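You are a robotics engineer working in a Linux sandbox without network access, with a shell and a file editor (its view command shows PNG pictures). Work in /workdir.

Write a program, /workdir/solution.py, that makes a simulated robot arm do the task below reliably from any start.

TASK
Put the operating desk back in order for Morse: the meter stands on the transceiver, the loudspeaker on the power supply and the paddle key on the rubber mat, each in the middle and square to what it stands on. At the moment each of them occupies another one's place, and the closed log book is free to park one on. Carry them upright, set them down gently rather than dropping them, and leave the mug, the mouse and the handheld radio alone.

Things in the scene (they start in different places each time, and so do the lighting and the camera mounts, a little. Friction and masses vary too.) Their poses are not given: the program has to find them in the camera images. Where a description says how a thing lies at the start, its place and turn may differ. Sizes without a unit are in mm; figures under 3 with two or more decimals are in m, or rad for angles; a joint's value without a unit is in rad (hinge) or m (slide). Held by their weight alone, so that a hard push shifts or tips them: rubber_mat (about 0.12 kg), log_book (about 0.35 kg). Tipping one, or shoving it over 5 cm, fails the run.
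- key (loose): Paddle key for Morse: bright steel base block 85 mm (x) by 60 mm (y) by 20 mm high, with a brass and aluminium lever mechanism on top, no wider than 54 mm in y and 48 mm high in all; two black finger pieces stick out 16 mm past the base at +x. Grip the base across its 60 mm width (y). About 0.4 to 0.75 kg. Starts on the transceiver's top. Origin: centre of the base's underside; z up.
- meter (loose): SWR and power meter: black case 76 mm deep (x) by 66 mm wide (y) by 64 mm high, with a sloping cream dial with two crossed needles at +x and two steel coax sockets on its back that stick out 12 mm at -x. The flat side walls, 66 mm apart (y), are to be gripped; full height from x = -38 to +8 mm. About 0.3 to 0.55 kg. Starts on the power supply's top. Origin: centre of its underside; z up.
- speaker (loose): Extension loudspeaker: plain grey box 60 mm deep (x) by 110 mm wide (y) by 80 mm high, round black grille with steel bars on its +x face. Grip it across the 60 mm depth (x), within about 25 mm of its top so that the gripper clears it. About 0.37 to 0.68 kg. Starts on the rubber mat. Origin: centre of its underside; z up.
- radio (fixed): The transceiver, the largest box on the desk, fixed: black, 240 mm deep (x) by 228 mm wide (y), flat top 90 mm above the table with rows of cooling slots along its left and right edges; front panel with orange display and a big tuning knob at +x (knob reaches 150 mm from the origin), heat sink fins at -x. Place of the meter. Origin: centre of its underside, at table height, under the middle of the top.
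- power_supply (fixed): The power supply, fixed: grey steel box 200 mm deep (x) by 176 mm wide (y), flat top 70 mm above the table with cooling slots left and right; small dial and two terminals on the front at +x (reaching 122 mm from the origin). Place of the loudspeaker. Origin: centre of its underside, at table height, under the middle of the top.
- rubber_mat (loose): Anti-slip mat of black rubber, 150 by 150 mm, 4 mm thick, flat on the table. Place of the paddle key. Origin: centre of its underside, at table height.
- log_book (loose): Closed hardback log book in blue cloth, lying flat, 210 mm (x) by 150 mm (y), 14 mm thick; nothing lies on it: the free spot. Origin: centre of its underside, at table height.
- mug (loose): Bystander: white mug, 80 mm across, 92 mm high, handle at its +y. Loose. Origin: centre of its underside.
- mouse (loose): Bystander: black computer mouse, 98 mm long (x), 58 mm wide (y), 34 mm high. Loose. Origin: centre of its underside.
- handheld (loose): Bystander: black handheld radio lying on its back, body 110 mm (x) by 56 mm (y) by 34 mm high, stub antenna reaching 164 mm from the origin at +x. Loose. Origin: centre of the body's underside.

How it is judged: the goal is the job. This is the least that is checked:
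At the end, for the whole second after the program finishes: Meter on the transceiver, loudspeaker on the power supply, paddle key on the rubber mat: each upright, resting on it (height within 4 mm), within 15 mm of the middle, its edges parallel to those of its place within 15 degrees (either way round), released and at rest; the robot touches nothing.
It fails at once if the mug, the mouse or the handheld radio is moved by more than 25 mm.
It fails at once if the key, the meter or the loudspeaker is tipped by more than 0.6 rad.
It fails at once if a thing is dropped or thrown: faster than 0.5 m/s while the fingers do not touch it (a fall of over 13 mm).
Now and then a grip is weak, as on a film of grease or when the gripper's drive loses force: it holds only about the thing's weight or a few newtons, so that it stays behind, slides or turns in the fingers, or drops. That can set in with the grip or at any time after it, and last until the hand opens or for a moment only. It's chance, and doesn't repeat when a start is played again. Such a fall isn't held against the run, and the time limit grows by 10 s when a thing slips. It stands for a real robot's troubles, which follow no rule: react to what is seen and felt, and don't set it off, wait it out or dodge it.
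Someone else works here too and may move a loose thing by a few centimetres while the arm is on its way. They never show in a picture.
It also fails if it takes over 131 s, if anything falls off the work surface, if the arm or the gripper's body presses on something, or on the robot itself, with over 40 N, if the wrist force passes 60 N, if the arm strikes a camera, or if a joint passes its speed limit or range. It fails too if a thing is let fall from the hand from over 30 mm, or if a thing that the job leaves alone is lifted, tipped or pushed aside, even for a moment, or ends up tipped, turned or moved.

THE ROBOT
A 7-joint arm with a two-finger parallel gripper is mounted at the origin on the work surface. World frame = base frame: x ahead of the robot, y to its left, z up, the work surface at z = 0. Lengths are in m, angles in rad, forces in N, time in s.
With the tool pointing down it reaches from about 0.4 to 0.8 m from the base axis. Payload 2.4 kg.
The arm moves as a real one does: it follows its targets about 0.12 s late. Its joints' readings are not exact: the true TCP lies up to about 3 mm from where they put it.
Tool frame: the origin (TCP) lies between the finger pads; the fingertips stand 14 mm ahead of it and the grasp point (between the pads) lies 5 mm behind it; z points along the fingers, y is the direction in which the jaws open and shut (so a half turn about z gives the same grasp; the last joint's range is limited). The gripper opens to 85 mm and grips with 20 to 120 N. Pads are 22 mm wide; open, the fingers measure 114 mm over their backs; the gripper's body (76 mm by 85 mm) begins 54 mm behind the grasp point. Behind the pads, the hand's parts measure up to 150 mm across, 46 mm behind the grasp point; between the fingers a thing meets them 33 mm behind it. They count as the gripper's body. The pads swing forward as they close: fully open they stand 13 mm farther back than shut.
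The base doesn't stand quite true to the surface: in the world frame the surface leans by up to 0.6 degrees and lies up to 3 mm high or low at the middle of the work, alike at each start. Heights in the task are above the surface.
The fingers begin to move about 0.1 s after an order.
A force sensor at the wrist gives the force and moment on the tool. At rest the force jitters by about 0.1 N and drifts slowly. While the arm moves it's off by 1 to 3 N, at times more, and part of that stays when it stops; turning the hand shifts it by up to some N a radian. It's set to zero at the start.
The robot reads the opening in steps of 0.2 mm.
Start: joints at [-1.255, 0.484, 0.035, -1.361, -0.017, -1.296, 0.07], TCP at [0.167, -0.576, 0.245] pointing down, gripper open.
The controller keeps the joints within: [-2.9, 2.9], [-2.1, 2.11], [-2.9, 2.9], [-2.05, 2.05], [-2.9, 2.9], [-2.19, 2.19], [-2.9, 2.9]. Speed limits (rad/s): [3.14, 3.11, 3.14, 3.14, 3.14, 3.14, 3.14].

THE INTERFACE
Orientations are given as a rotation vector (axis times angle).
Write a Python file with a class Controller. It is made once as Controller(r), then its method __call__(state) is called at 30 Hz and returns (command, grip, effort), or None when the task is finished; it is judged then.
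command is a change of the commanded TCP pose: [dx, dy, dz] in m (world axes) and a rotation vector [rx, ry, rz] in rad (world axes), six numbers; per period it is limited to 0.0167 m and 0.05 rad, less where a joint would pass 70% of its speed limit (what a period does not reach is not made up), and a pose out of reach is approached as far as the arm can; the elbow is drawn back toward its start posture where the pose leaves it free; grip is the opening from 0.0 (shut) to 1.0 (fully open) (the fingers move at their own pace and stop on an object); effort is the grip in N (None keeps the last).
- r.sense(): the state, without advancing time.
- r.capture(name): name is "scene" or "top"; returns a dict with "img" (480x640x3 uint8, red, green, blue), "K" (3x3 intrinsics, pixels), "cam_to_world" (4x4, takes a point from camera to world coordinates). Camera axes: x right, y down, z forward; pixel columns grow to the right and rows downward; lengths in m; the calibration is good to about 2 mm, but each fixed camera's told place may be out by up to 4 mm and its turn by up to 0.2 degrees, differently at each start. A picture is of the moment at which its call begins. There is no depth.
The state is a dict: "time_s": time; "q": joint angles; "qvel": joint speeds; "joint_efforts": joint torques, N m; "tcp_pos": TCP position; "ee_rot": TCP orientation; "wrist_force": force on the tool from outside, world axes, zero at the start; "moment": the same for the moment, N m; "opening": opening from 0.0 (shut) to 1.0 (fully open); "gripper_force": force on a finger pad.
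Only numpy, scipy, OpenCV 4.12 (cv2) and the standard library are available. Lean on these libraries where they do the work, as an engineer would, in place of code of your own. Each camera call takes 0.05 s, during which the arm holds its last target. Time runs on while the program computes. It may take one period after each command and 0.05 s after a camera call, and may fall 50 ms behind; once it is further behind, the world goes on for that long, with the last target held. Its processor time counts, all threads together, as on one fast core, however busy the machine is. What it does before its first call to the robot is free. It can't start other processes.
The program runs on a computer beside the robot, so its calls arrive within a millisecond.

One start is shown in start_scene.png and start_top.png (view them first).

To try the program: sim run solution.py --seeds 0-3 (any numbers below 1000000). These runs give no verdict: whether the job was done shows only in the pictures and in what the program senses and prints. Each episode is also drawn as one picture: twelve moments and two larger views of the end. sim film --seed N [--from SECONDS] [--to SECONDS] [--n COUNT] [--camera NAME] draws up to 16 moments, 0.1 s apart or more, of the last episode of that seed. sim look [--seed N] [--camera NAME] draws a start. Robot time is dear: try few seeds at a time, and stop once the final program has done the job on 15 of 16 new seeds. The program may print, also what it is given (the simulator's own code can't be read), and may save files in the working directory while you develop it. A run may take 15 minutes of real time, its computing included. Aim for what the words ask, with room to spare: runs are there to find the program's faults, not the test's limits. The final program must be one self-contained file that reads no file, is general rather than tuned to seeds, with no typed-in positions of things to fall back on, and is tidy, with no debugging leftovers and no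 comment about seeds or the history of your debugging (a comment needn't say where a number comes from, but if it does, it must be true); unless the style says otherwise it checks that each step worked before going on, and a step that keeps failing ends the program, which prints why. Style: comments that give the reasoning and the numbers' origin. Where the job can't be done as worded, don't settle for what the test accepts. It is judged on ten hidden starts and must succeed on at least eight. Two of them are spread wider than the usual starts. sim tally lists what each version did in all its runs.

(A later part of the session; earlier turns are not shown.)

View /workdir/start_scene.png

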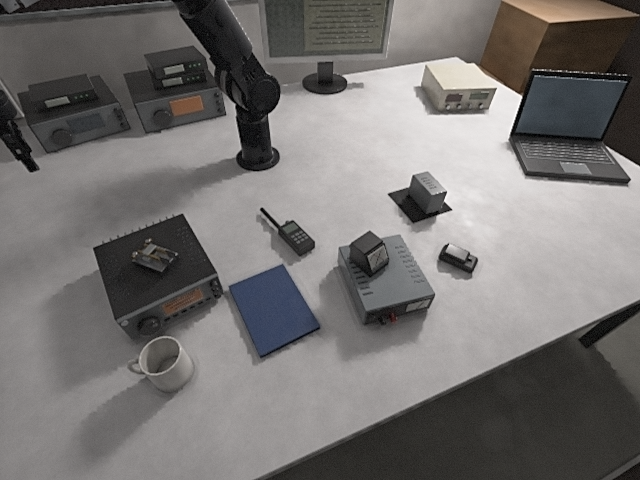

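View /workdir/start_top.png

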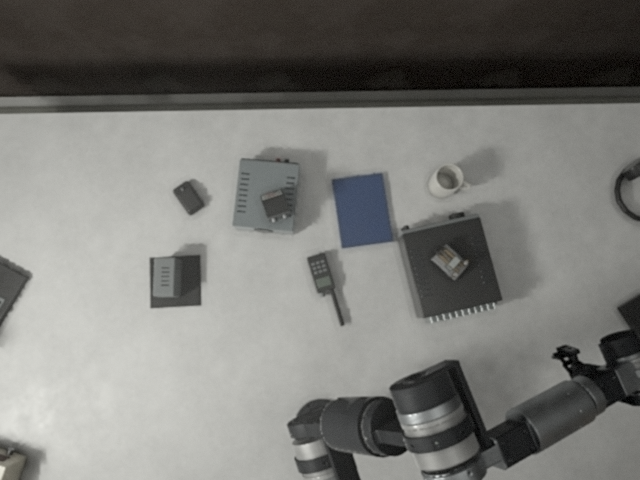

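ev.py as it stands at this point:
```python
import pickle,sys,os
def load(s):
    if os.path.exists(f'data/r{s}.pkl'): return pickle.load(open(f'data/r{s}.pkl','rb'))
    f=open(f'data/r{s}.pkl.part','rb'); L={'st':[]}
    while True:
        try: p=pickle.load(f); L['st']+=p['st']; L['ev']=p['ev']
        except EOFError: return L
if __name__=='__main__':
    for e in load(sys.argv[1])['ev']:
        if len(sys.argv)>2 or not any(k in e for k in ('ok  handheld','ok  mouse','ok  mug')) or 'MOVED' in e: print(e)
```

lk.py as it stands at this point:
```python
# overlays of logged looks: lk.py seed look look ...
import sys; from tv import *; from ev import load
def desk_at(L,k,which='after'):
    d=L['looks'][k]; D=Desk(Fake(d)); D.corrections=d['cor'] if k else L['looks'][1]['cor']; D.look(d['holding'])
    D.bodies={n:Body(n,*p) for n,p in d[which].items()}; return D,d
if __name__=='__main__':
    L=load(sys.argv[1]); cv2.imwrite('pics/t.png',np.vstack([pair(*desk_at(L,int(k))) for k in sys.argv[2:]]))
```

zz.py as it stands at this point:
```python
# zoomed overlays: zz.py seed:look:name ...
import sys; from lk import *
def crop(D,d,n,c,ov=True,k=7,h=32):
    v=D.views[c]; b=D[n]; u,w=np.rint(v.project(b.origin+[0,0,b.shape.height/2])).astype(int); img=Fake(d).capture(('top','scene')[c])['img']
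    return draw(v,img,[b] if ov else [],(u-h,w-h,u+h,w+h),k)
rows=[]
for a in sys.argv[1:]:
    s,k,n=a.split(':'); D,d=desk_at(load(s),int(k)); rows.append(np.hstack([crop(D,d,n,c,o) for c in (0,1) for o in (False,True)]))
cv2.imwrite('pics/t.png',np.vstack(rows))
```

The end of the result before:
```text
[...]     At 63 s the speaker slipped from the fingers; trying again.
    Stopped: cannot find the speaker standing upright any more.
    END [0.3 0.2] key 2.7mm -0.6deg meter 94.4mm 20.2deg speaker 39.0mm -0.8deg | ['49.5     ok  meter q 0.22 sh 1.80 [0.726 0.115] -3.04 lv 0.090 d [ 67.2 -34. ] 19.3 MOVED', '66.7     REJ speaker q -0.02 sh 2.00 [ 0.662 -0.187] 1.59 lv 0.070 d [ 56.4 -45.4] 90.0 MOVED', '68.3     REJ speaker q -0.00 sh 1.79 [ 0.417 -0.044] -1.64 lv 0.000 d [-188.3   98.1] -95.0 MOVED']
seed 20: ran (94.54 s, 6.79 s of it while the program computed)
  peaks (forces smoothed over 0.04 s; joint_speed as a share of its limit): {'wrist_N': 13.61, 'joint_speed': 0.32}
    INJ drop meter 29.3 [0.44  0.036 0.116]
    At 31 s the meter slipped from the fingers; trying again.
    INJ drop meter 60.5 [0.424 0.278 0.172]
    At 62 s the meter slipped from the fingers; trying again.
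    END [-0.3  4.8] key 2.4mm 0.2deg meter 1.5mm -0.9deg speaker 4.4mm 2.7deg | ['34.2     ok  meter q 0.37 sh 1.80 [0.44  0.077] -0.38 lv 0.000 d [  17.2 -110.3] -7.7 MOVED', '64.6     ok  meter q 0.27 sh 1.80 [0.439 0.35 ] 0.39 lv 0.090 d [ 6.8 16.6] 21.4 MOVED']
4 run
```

```bash
cd /workdir; for s in 17 18 19; do python3 ev.py $s | grep -v "ok  \(book\|mat\)" | grep "look\|transfer\|MOVED\|REJ\|close" | tail -n +2| cut -c1-120; echo; done; sim film --seed 17 --from 55.5 --to 58.5 --n 12;  sim film --seed 19 --from 61 --to 63.2 --n 12; sim film --seed 18 --from 19 --to 21.2 --n 12
```

```text
6.9 look 1 None
10.7 close 65.4 mm 66 N F [-0.554  1.047  5.6  ]
13.0 look 2 meter
16.6 transfer ('meter', 'book') -> None ======
20.5 look 3 None
24.2 close 59.2 mm 63 N F [-2.178  2.976  4.592]
27.5 transfer ('speaker', 'supply') -> slipped from the fingers ======
30.8 look 4 None
31.5     ok  speaker q 0.32 sh 2.00 [0.667 0.006] -2.42 lv 0.000 d [-22.7  81.4] 12.9 MOVED
36.4 look 5 None
40.8 close 58.1 mm 66 N F [-1.507 -0.403  6.252]
43.7 look 6 key
46.4 transfer ('key', 'mat') -> None ======
50.5 look 7 None
54.2 close 65.0 mm 67 N F [-0.644 -1.058 -1.58 ]
57.6 transfer ('meter', 'radio') -> slipped from the fingers ======
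61.0 look 8 None
61.4     ok  meter q 0.12 sh 1.74 [ 0.45 -0.03] 1.62 lv 0.000 d [  4.2 -80.2] -79.7 MOVED
65.7 look 9 None
65.8     ok  meter q 0.17 sh 0.89 [ 0.462 -0.093] 1.79 lv 0.000 d [ 11.8 -62.6] 10.0 MOVED
68.1 look 10 None
68.2     ok  meter q 0.11 sh 0.53 [ 0.448 -0.031] 1.60 lv 0.000 d [-14.3  62.4] -10.9 MOVED
70.5 look 11 None
70.6     ok  meter q 0.13 sh 0.94 [ 0.452 -0.091] 2.36 lv 0.000 d [  4.7 -60.6] 43.2 MOVED
72.1 look 12 None
72.3     ok  handheld q 0.43 sh 0.42 [ 0.428 -0.031] -3.02 lv 0.000 d [-6.2 10. ] 2.2 MOVED
77.4 close 67.0 mm 60 N F [-1.31   1.934 16.624]
84.5 transfer ('meter', 'radio') -> None ======
88.0 look 13 None
88.1     REJ meter q 0.02 sh 1.59 [0.472 0.345] 2.59 lv 0.090 d [ 48.2 -37.6] -27.2 MOVED
91.8 close 59.2 mm 65 N F [1.456 2.399 4.813]
97.8 transfer ('speaker', 'supply') -> None ======
101.1 look 14 None
101.5     REJ meter q 0.02 sh 1.90 [0.431 0.383] 1.51 lv 0.090 d [6.6 0.7] -89.1 
102.9     REJ meter q 0.02 sh 1.63 [0.647 0.187] -3.03 lv 0.004 d [ 223.  -195.8] 10.7 MOVED

7.5 look 1 None
11.2 close 59.6 mm 13 N F [-3.465 -0.314  1.346]
13.3 transfer ('speaker', 'book') -> was held too weakly and has been put down ======
14.2 look 2 None
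17.9 close 59.2 mm 63 N F [-3.469  0.94   8.866]
21.0 transfer ('speaker', 'book') -> slipped from the fingers ======
23.6 look 3 None
24.3     ok  speaker q 0.14 sh 1.99 [ 0.564 -0.308] -0.27 lv 0.000 d [42.4 77.6] 5.7 MOVED
28.1 look 4 None
32.1 close 58.1 mm 66 N F [-0.255 -0.705  5.535]
34.9 look 5 key
37.5 transfer ('key', 'mat') -> None ======
41.2 look 6 None
45.5 close 65.0 mm 66 N F [-1.064  0.055  5.659]
51.3 transfer ('meter', 'radio') -> None ======
55.0 look 7 None
59.0 close 59.2 mm 55 N F [-0.692  0.045  5.402]
67.1 transfer ('speaker', 'supply') -> None ======
69.6 look 8 None
70.0     ok  speaker q 0.20 sh 2.00 [0.469 0.36 ] 0.07 lv 0.070 d [  8.5 -15.1] 1.2 MOVED
72.0 look 9 None
76.3 close 59.2 mm 63 N F [-7.88  -4.498 11.831]
81.2 transfer ('speaker', 'supply') -> None ======
83.6 look 10 None
84.1     ok  speaker q 0.20 sh 2.00 [0.469 0.373] 0.05 lv 0.070 d [ 8.4 -2.1] 0.5 MOVED
86.1 look 11 None
90.5 close 59.2 mm 64 N F [ 7.211 -0.986  4.481]
95.5 transfer ('speaker', 'supply') -> None ======
98.0 look 12 None

8.3 look 1 None
12.8 close 59.2 mm 63 N F [-3.574 -0.497  5.466]
16.7 look 2 speaker
22.8 transfer ('speaker', 'book') -> None ======
26.5 look 3 None
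30.5 close 58.1 mm 66 N F [0.385 0.875 5.138]
33.1 look 4 key
35.6 transfer ('key', 'mat') -> None ======
39.1 look 5 None
42.8 close 65.8 mm 67 N F [-0.308 -0.978  2.32 ]
45.8 transfer ('meter', 'radio') -> slipped from the fingers ======
48.9 look 6 None
49.5     ok  meter q 0.22 sh 1.80 [0.726 0.115] -3.04 lv 0.090 d [ 67.2 -34. ] 19.3 MOVED
54.4 look 7 None
59.9 close 59.2 mm 61 N F [-1.515  1.509 14.984]
63.1 transfer ('speaker', 'supply') -> slipped from the fingers ======
66.1 look 8 None
66.7     REJ speaker q -0.02 sh 2.00 [ 0.662 -0.187] 1.59 lv 0.070 d [ 56.4 -45.4] 90.0 MOVED
68.3     REJ speaker q -0.00 sh 1.79 [ 0.417 -0.044] -1.64 lv 0.000 d [-188.3   98.1] -95.0 MOVED

picture: /workdir/pics/part_0_17.png
picture: /workdir/pics/part_1_19.png
picture: /workdir/pics/part_2_18.png
```

View /workdir/pics/part_0_17.png

View /workdir/pics/part_1_19.png

```bash
cd /workdir; python3 - <<'E'
from lk import *
cv2.imwrite('pics/t.png',np.vstack([pair(*desk_at(load(s),k)) for s,k in ((17,8),(19,8),(18,3),(17,14))]))
E
```

View /workdir/pics/t.png

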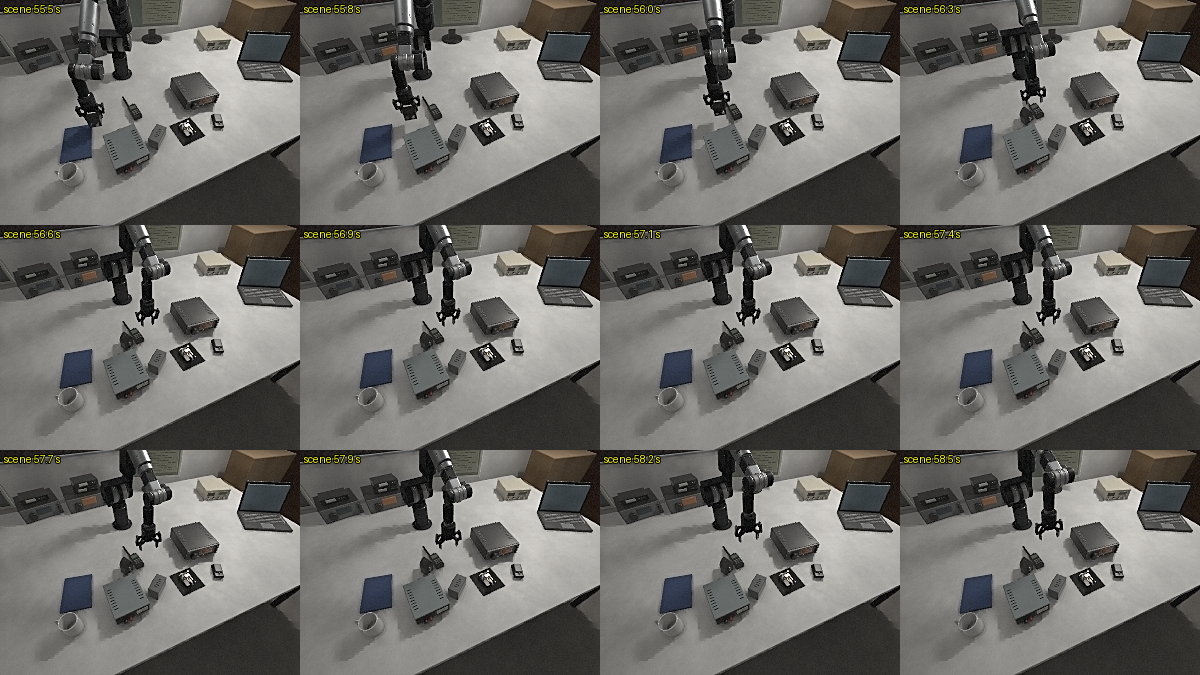

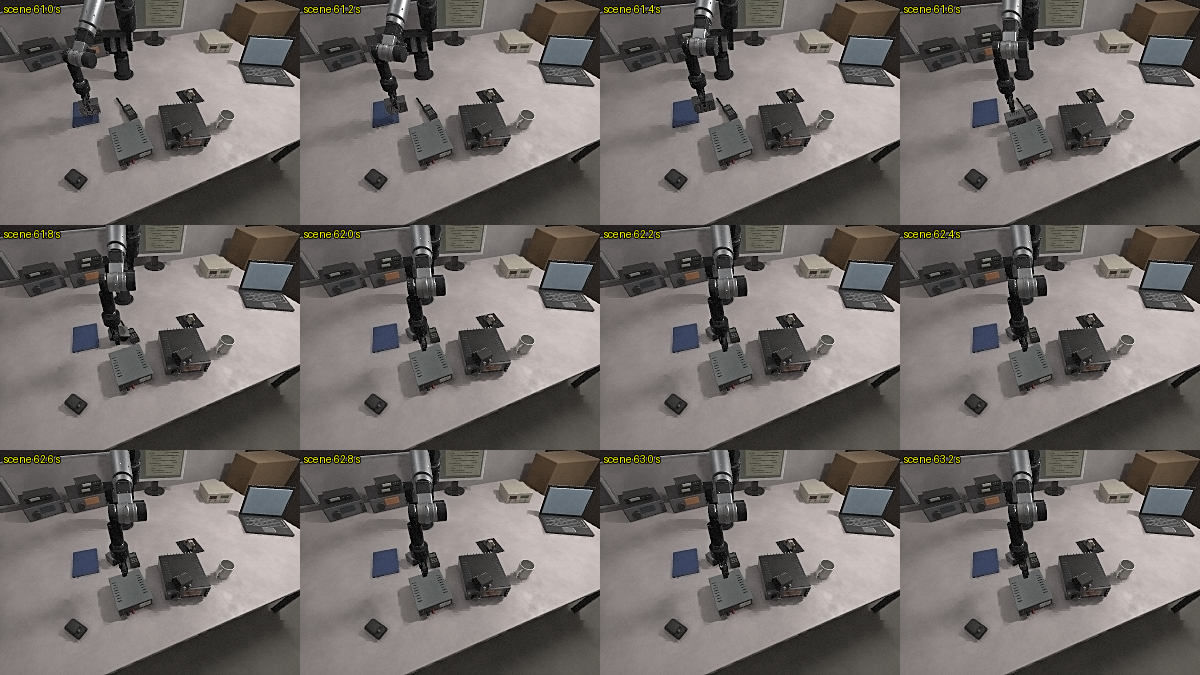

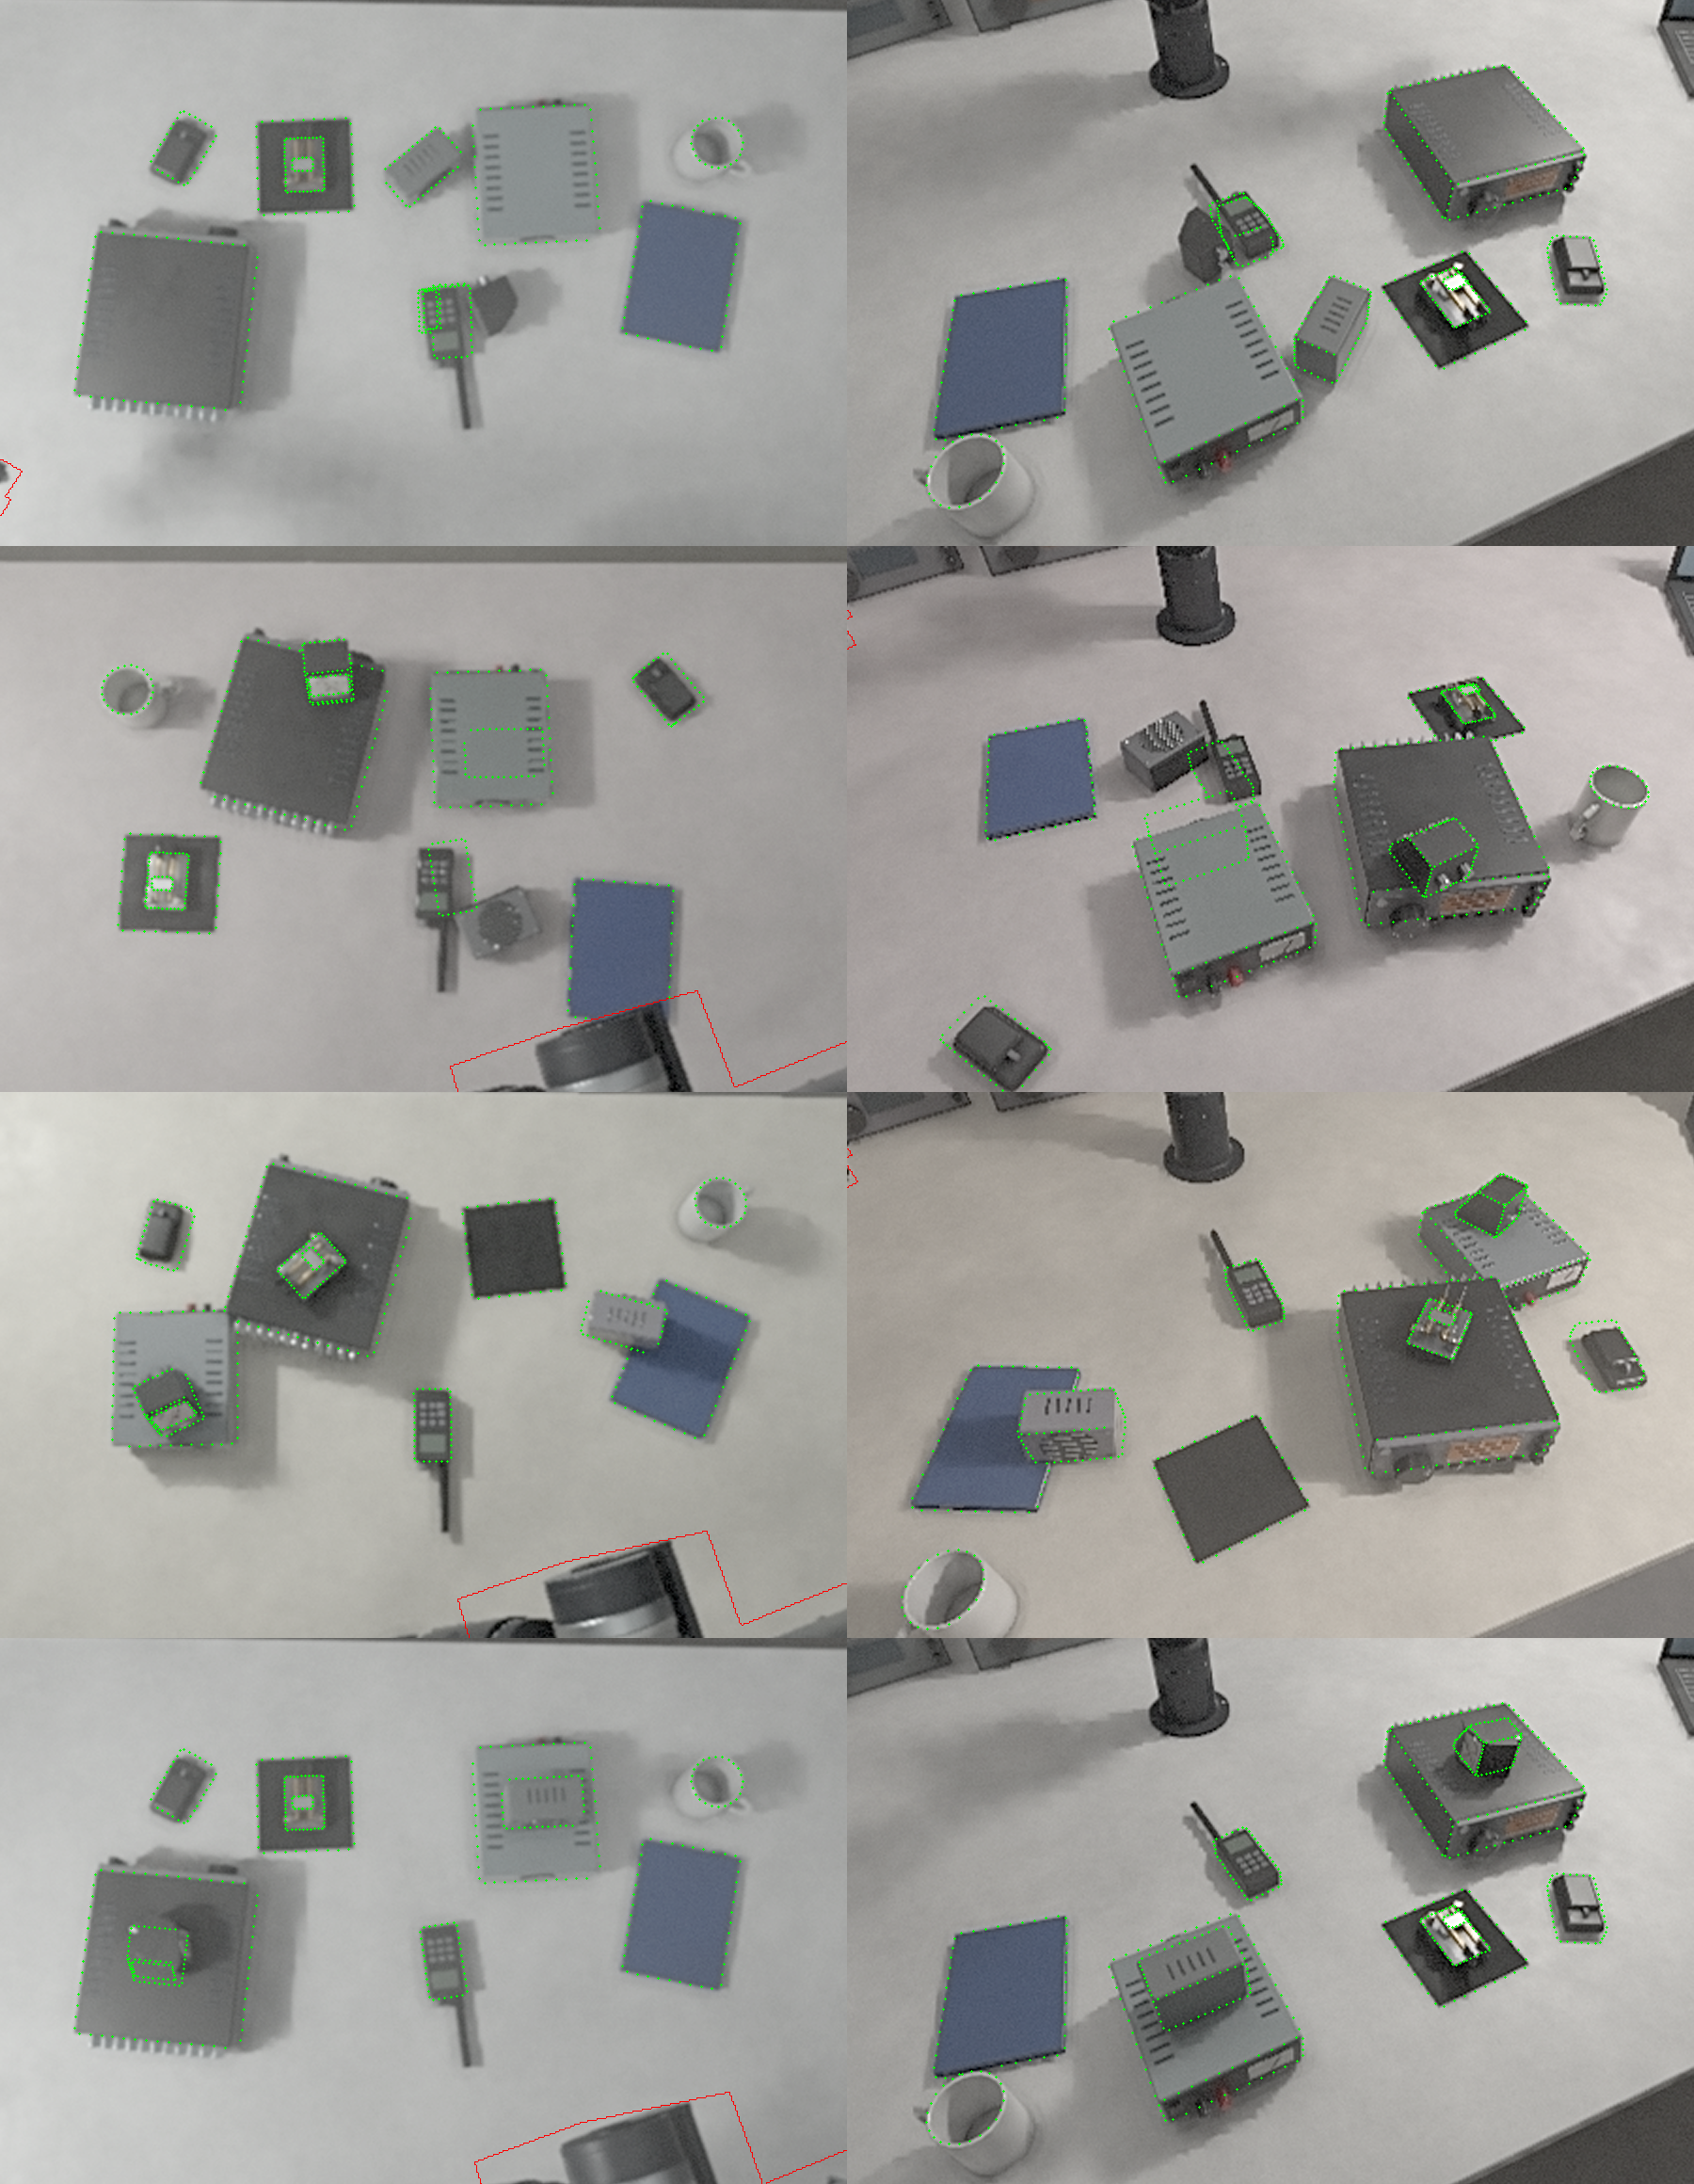

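```bash
cd /workdir; python3 zz.py 18:10:speaker 18:12:speaker 10:7:speaker 12:7:speaker; for s in 10 12; do python3 ev.py $s | grep "speaker\|look\|close"|cut -c1-110; done; python3 ev.py 18 | grep "speaker\|look\|close\|feel"|cut -c1-110|tail -32
```

View /workdir/pics/t.png

```text
0.1 look 0 None
2.9     ok  speaker q 0.38 sh 2.00 [0.682 0.059] -0.11 lv 0.004 d [0. 0.] 0.0 
7.2 look 1 None
7.5     ok  speaker q 0.38 sh 2.00 [0.681 0.06 ] -0.11 lv 0.004 d [-0.  -0.1] -0.1 
11.5 close 58.1 mm 65 N F [ 2.447 -0.906  5.862]
15.7 look 2 key
22.4 look 3 None
22.6     ok  speaker q 0.39 sh 2.00 [0.681 0.06 ] -0.11 lv 0.004 d [-0.  0.] 0.1 
26.1 close 65.0 mm 64 N F [ 1.269 -1.192  7.916]
36.5 look 4 None
36.6     ok  speaker q 0.30 sh 0.92 [0.682 0.059] -0.13 lv 0.004 d [ 0.4 -0.3] -0.8 
40.3 close 59.1 mm 65 N F [-4.105  0.554  5.369]
46.1 transfer ('speaker', 'supply') -> None ======
49.8 look 5 None
50.0     ok  speaker q 0.16 sh 2.00 [ 0.647 -0.13 ] 0.17 lv 0.070 d [-0.1  0.5] -0.4 
54.4 close 58.1 mm 63 N F [-0.736 -0.551  6.112]
56.6 look 6 key
63.3 look 7 None
63.8     ok  speaker q 0.17 sh 2.00 [ 0.641 -0.131] -3.01 lv 0.070 d [-6.1 -0.5] 177.7 
0.1 look 0 None
3.2     ok  speaker q 0.40 sh 2.00 [0.418 0.425] 2.28 lv 0.004 d [0. 0.] 0.0 
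7.3 look 1 None
7.5     ok  speaker q 0.41 sh 2.00 [0.418 0.424] 2.27 lv 0.004 d [ 0.1 -0.1] -0.3 
11.4 close 58.1 mm 66 N F [0.195 1.101 5.788]
14.1 look 2 key
22.0 look 3 None
22.2     ok  speaker q 0.40 sh 1.00 [0.417 0.425] 2.29 lv 0.004 d [-0.6  0.7] 0.9 
25.6 close 65.0 mm 66 N F [-0.352  1.136  4.186]
35.6 look 4 None
35.7     ok  speaker q 0.38 sh 1.25 [0.418 0.424] 2.26 lv 0.004 d [ 0.7 -0.9] -1.4 
39.7 close 59.2 mm 63 N F [-5.633  5.277  7.016]
45.9 transfer ('speaker', 'supply') -> None ======
49.5 look 5 None
49.7     ok  speaker q 0.16 sh 2.00 [0.64  0.163] 2.98 lv 0.070 d [-1.1 -3.6] 3.4 
55.3 close 58.1 mm 61 N F [-1.313 -0.606 16.541]
58.9 look 6 key
64.6 look 7 None
65.0     ok  speaker q 0.16 sh 2.00 [0.645 0.161] 2.92 lv 0.070 d [ 5.2 -1.7] -2.9 
41.5     ok  speaker q 0.16 sh 1.98 [ 0.563 -0.308] -0.29 lv 0.000 d [-0.8 -0.1] -1.5 
44.2 feel_down False to 103.3 at 105.5 over -4.8
45.5 close 65.0 mm 66 N F [-1.064  0.055  5.659]
50.0 feel_down False to 129.6 at 132.1 over -6.2
50.6 feel_down True to 104.6 at 125.2 over 2.3
55.0 look 7 None
55.1     ok  speaker q 0.17 sh 0.72 [ 0.565 -0.308] -0.22 lv 0.000 d [2.4 0.1] 4.0 
57.6 feel_down False to 52.6 at 55.0 over -4.7
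59.0 close 59.2 mm 55 N F [-0.692  0.045  5.402]
65.5 feel_down False to 124.4 at 126.4 over -7.6
66.4 feel_down True to 99.4 at 119.9 over 2.7
67.1 transfer ('speaker', 'supply') -> None ======
69.6 look 8 None
70.0     ok  speaker q 0.20 sh 2.00 [0.469 0.36 ] 0.07 lv 0.070 d [  8.5 -15.1] 1.2 MOVED
72.0 look 9 None
72.1     ok  speaker q 0.21 sh 1.29 [0.466 0.361] 0.09 lv 0.070 d [-2.9  1. ] 1.4 
74.9 feel_down False to 119.4 at 121.5 over -5.1
76.3 close 59.2 mm 63 N F [-7.88  -4.498 11.831]
80.2 feel_down False to 124.4 at 126.4 over -7.3
80.5 feel_down True to 99.4 at 124.2 over 5.0
81.2 transfer ('speaker', 'supply') -> None ======
83.6 look 10 None
84.1     ok  speaker q 0.20 sh 2.00 [0.469 0.373] 0.05 lv 0.070 d [ 8.4 -2.1] 0.5 MOVED
86.1 look 11 None
86.2     ok  speaker q 0.20 sh 1.27 [0.465 0.376] 0.08 lv 0.070 d [-4.1  2.2] 1.3 
89.1 feel_down False to 119.4 at 121.7 over -4.9
90.5 close 59.2 mm 64 N F [ 7.211 -0.986  4.481]
93.9 feel_down False to 124.3 at 126.4 over -8.0
94.8 feel_down True to 99.3 at 120.2 over 5.7
95.5 transfer ('speaker', 'supply') -> None ======
98.0 look 12 None
98.5     ok  speaker q 0.17 sh 2.00 [0.465 0.374] -0.01 lv 0.070 d [ 4.1 -1.7] -3.1
```

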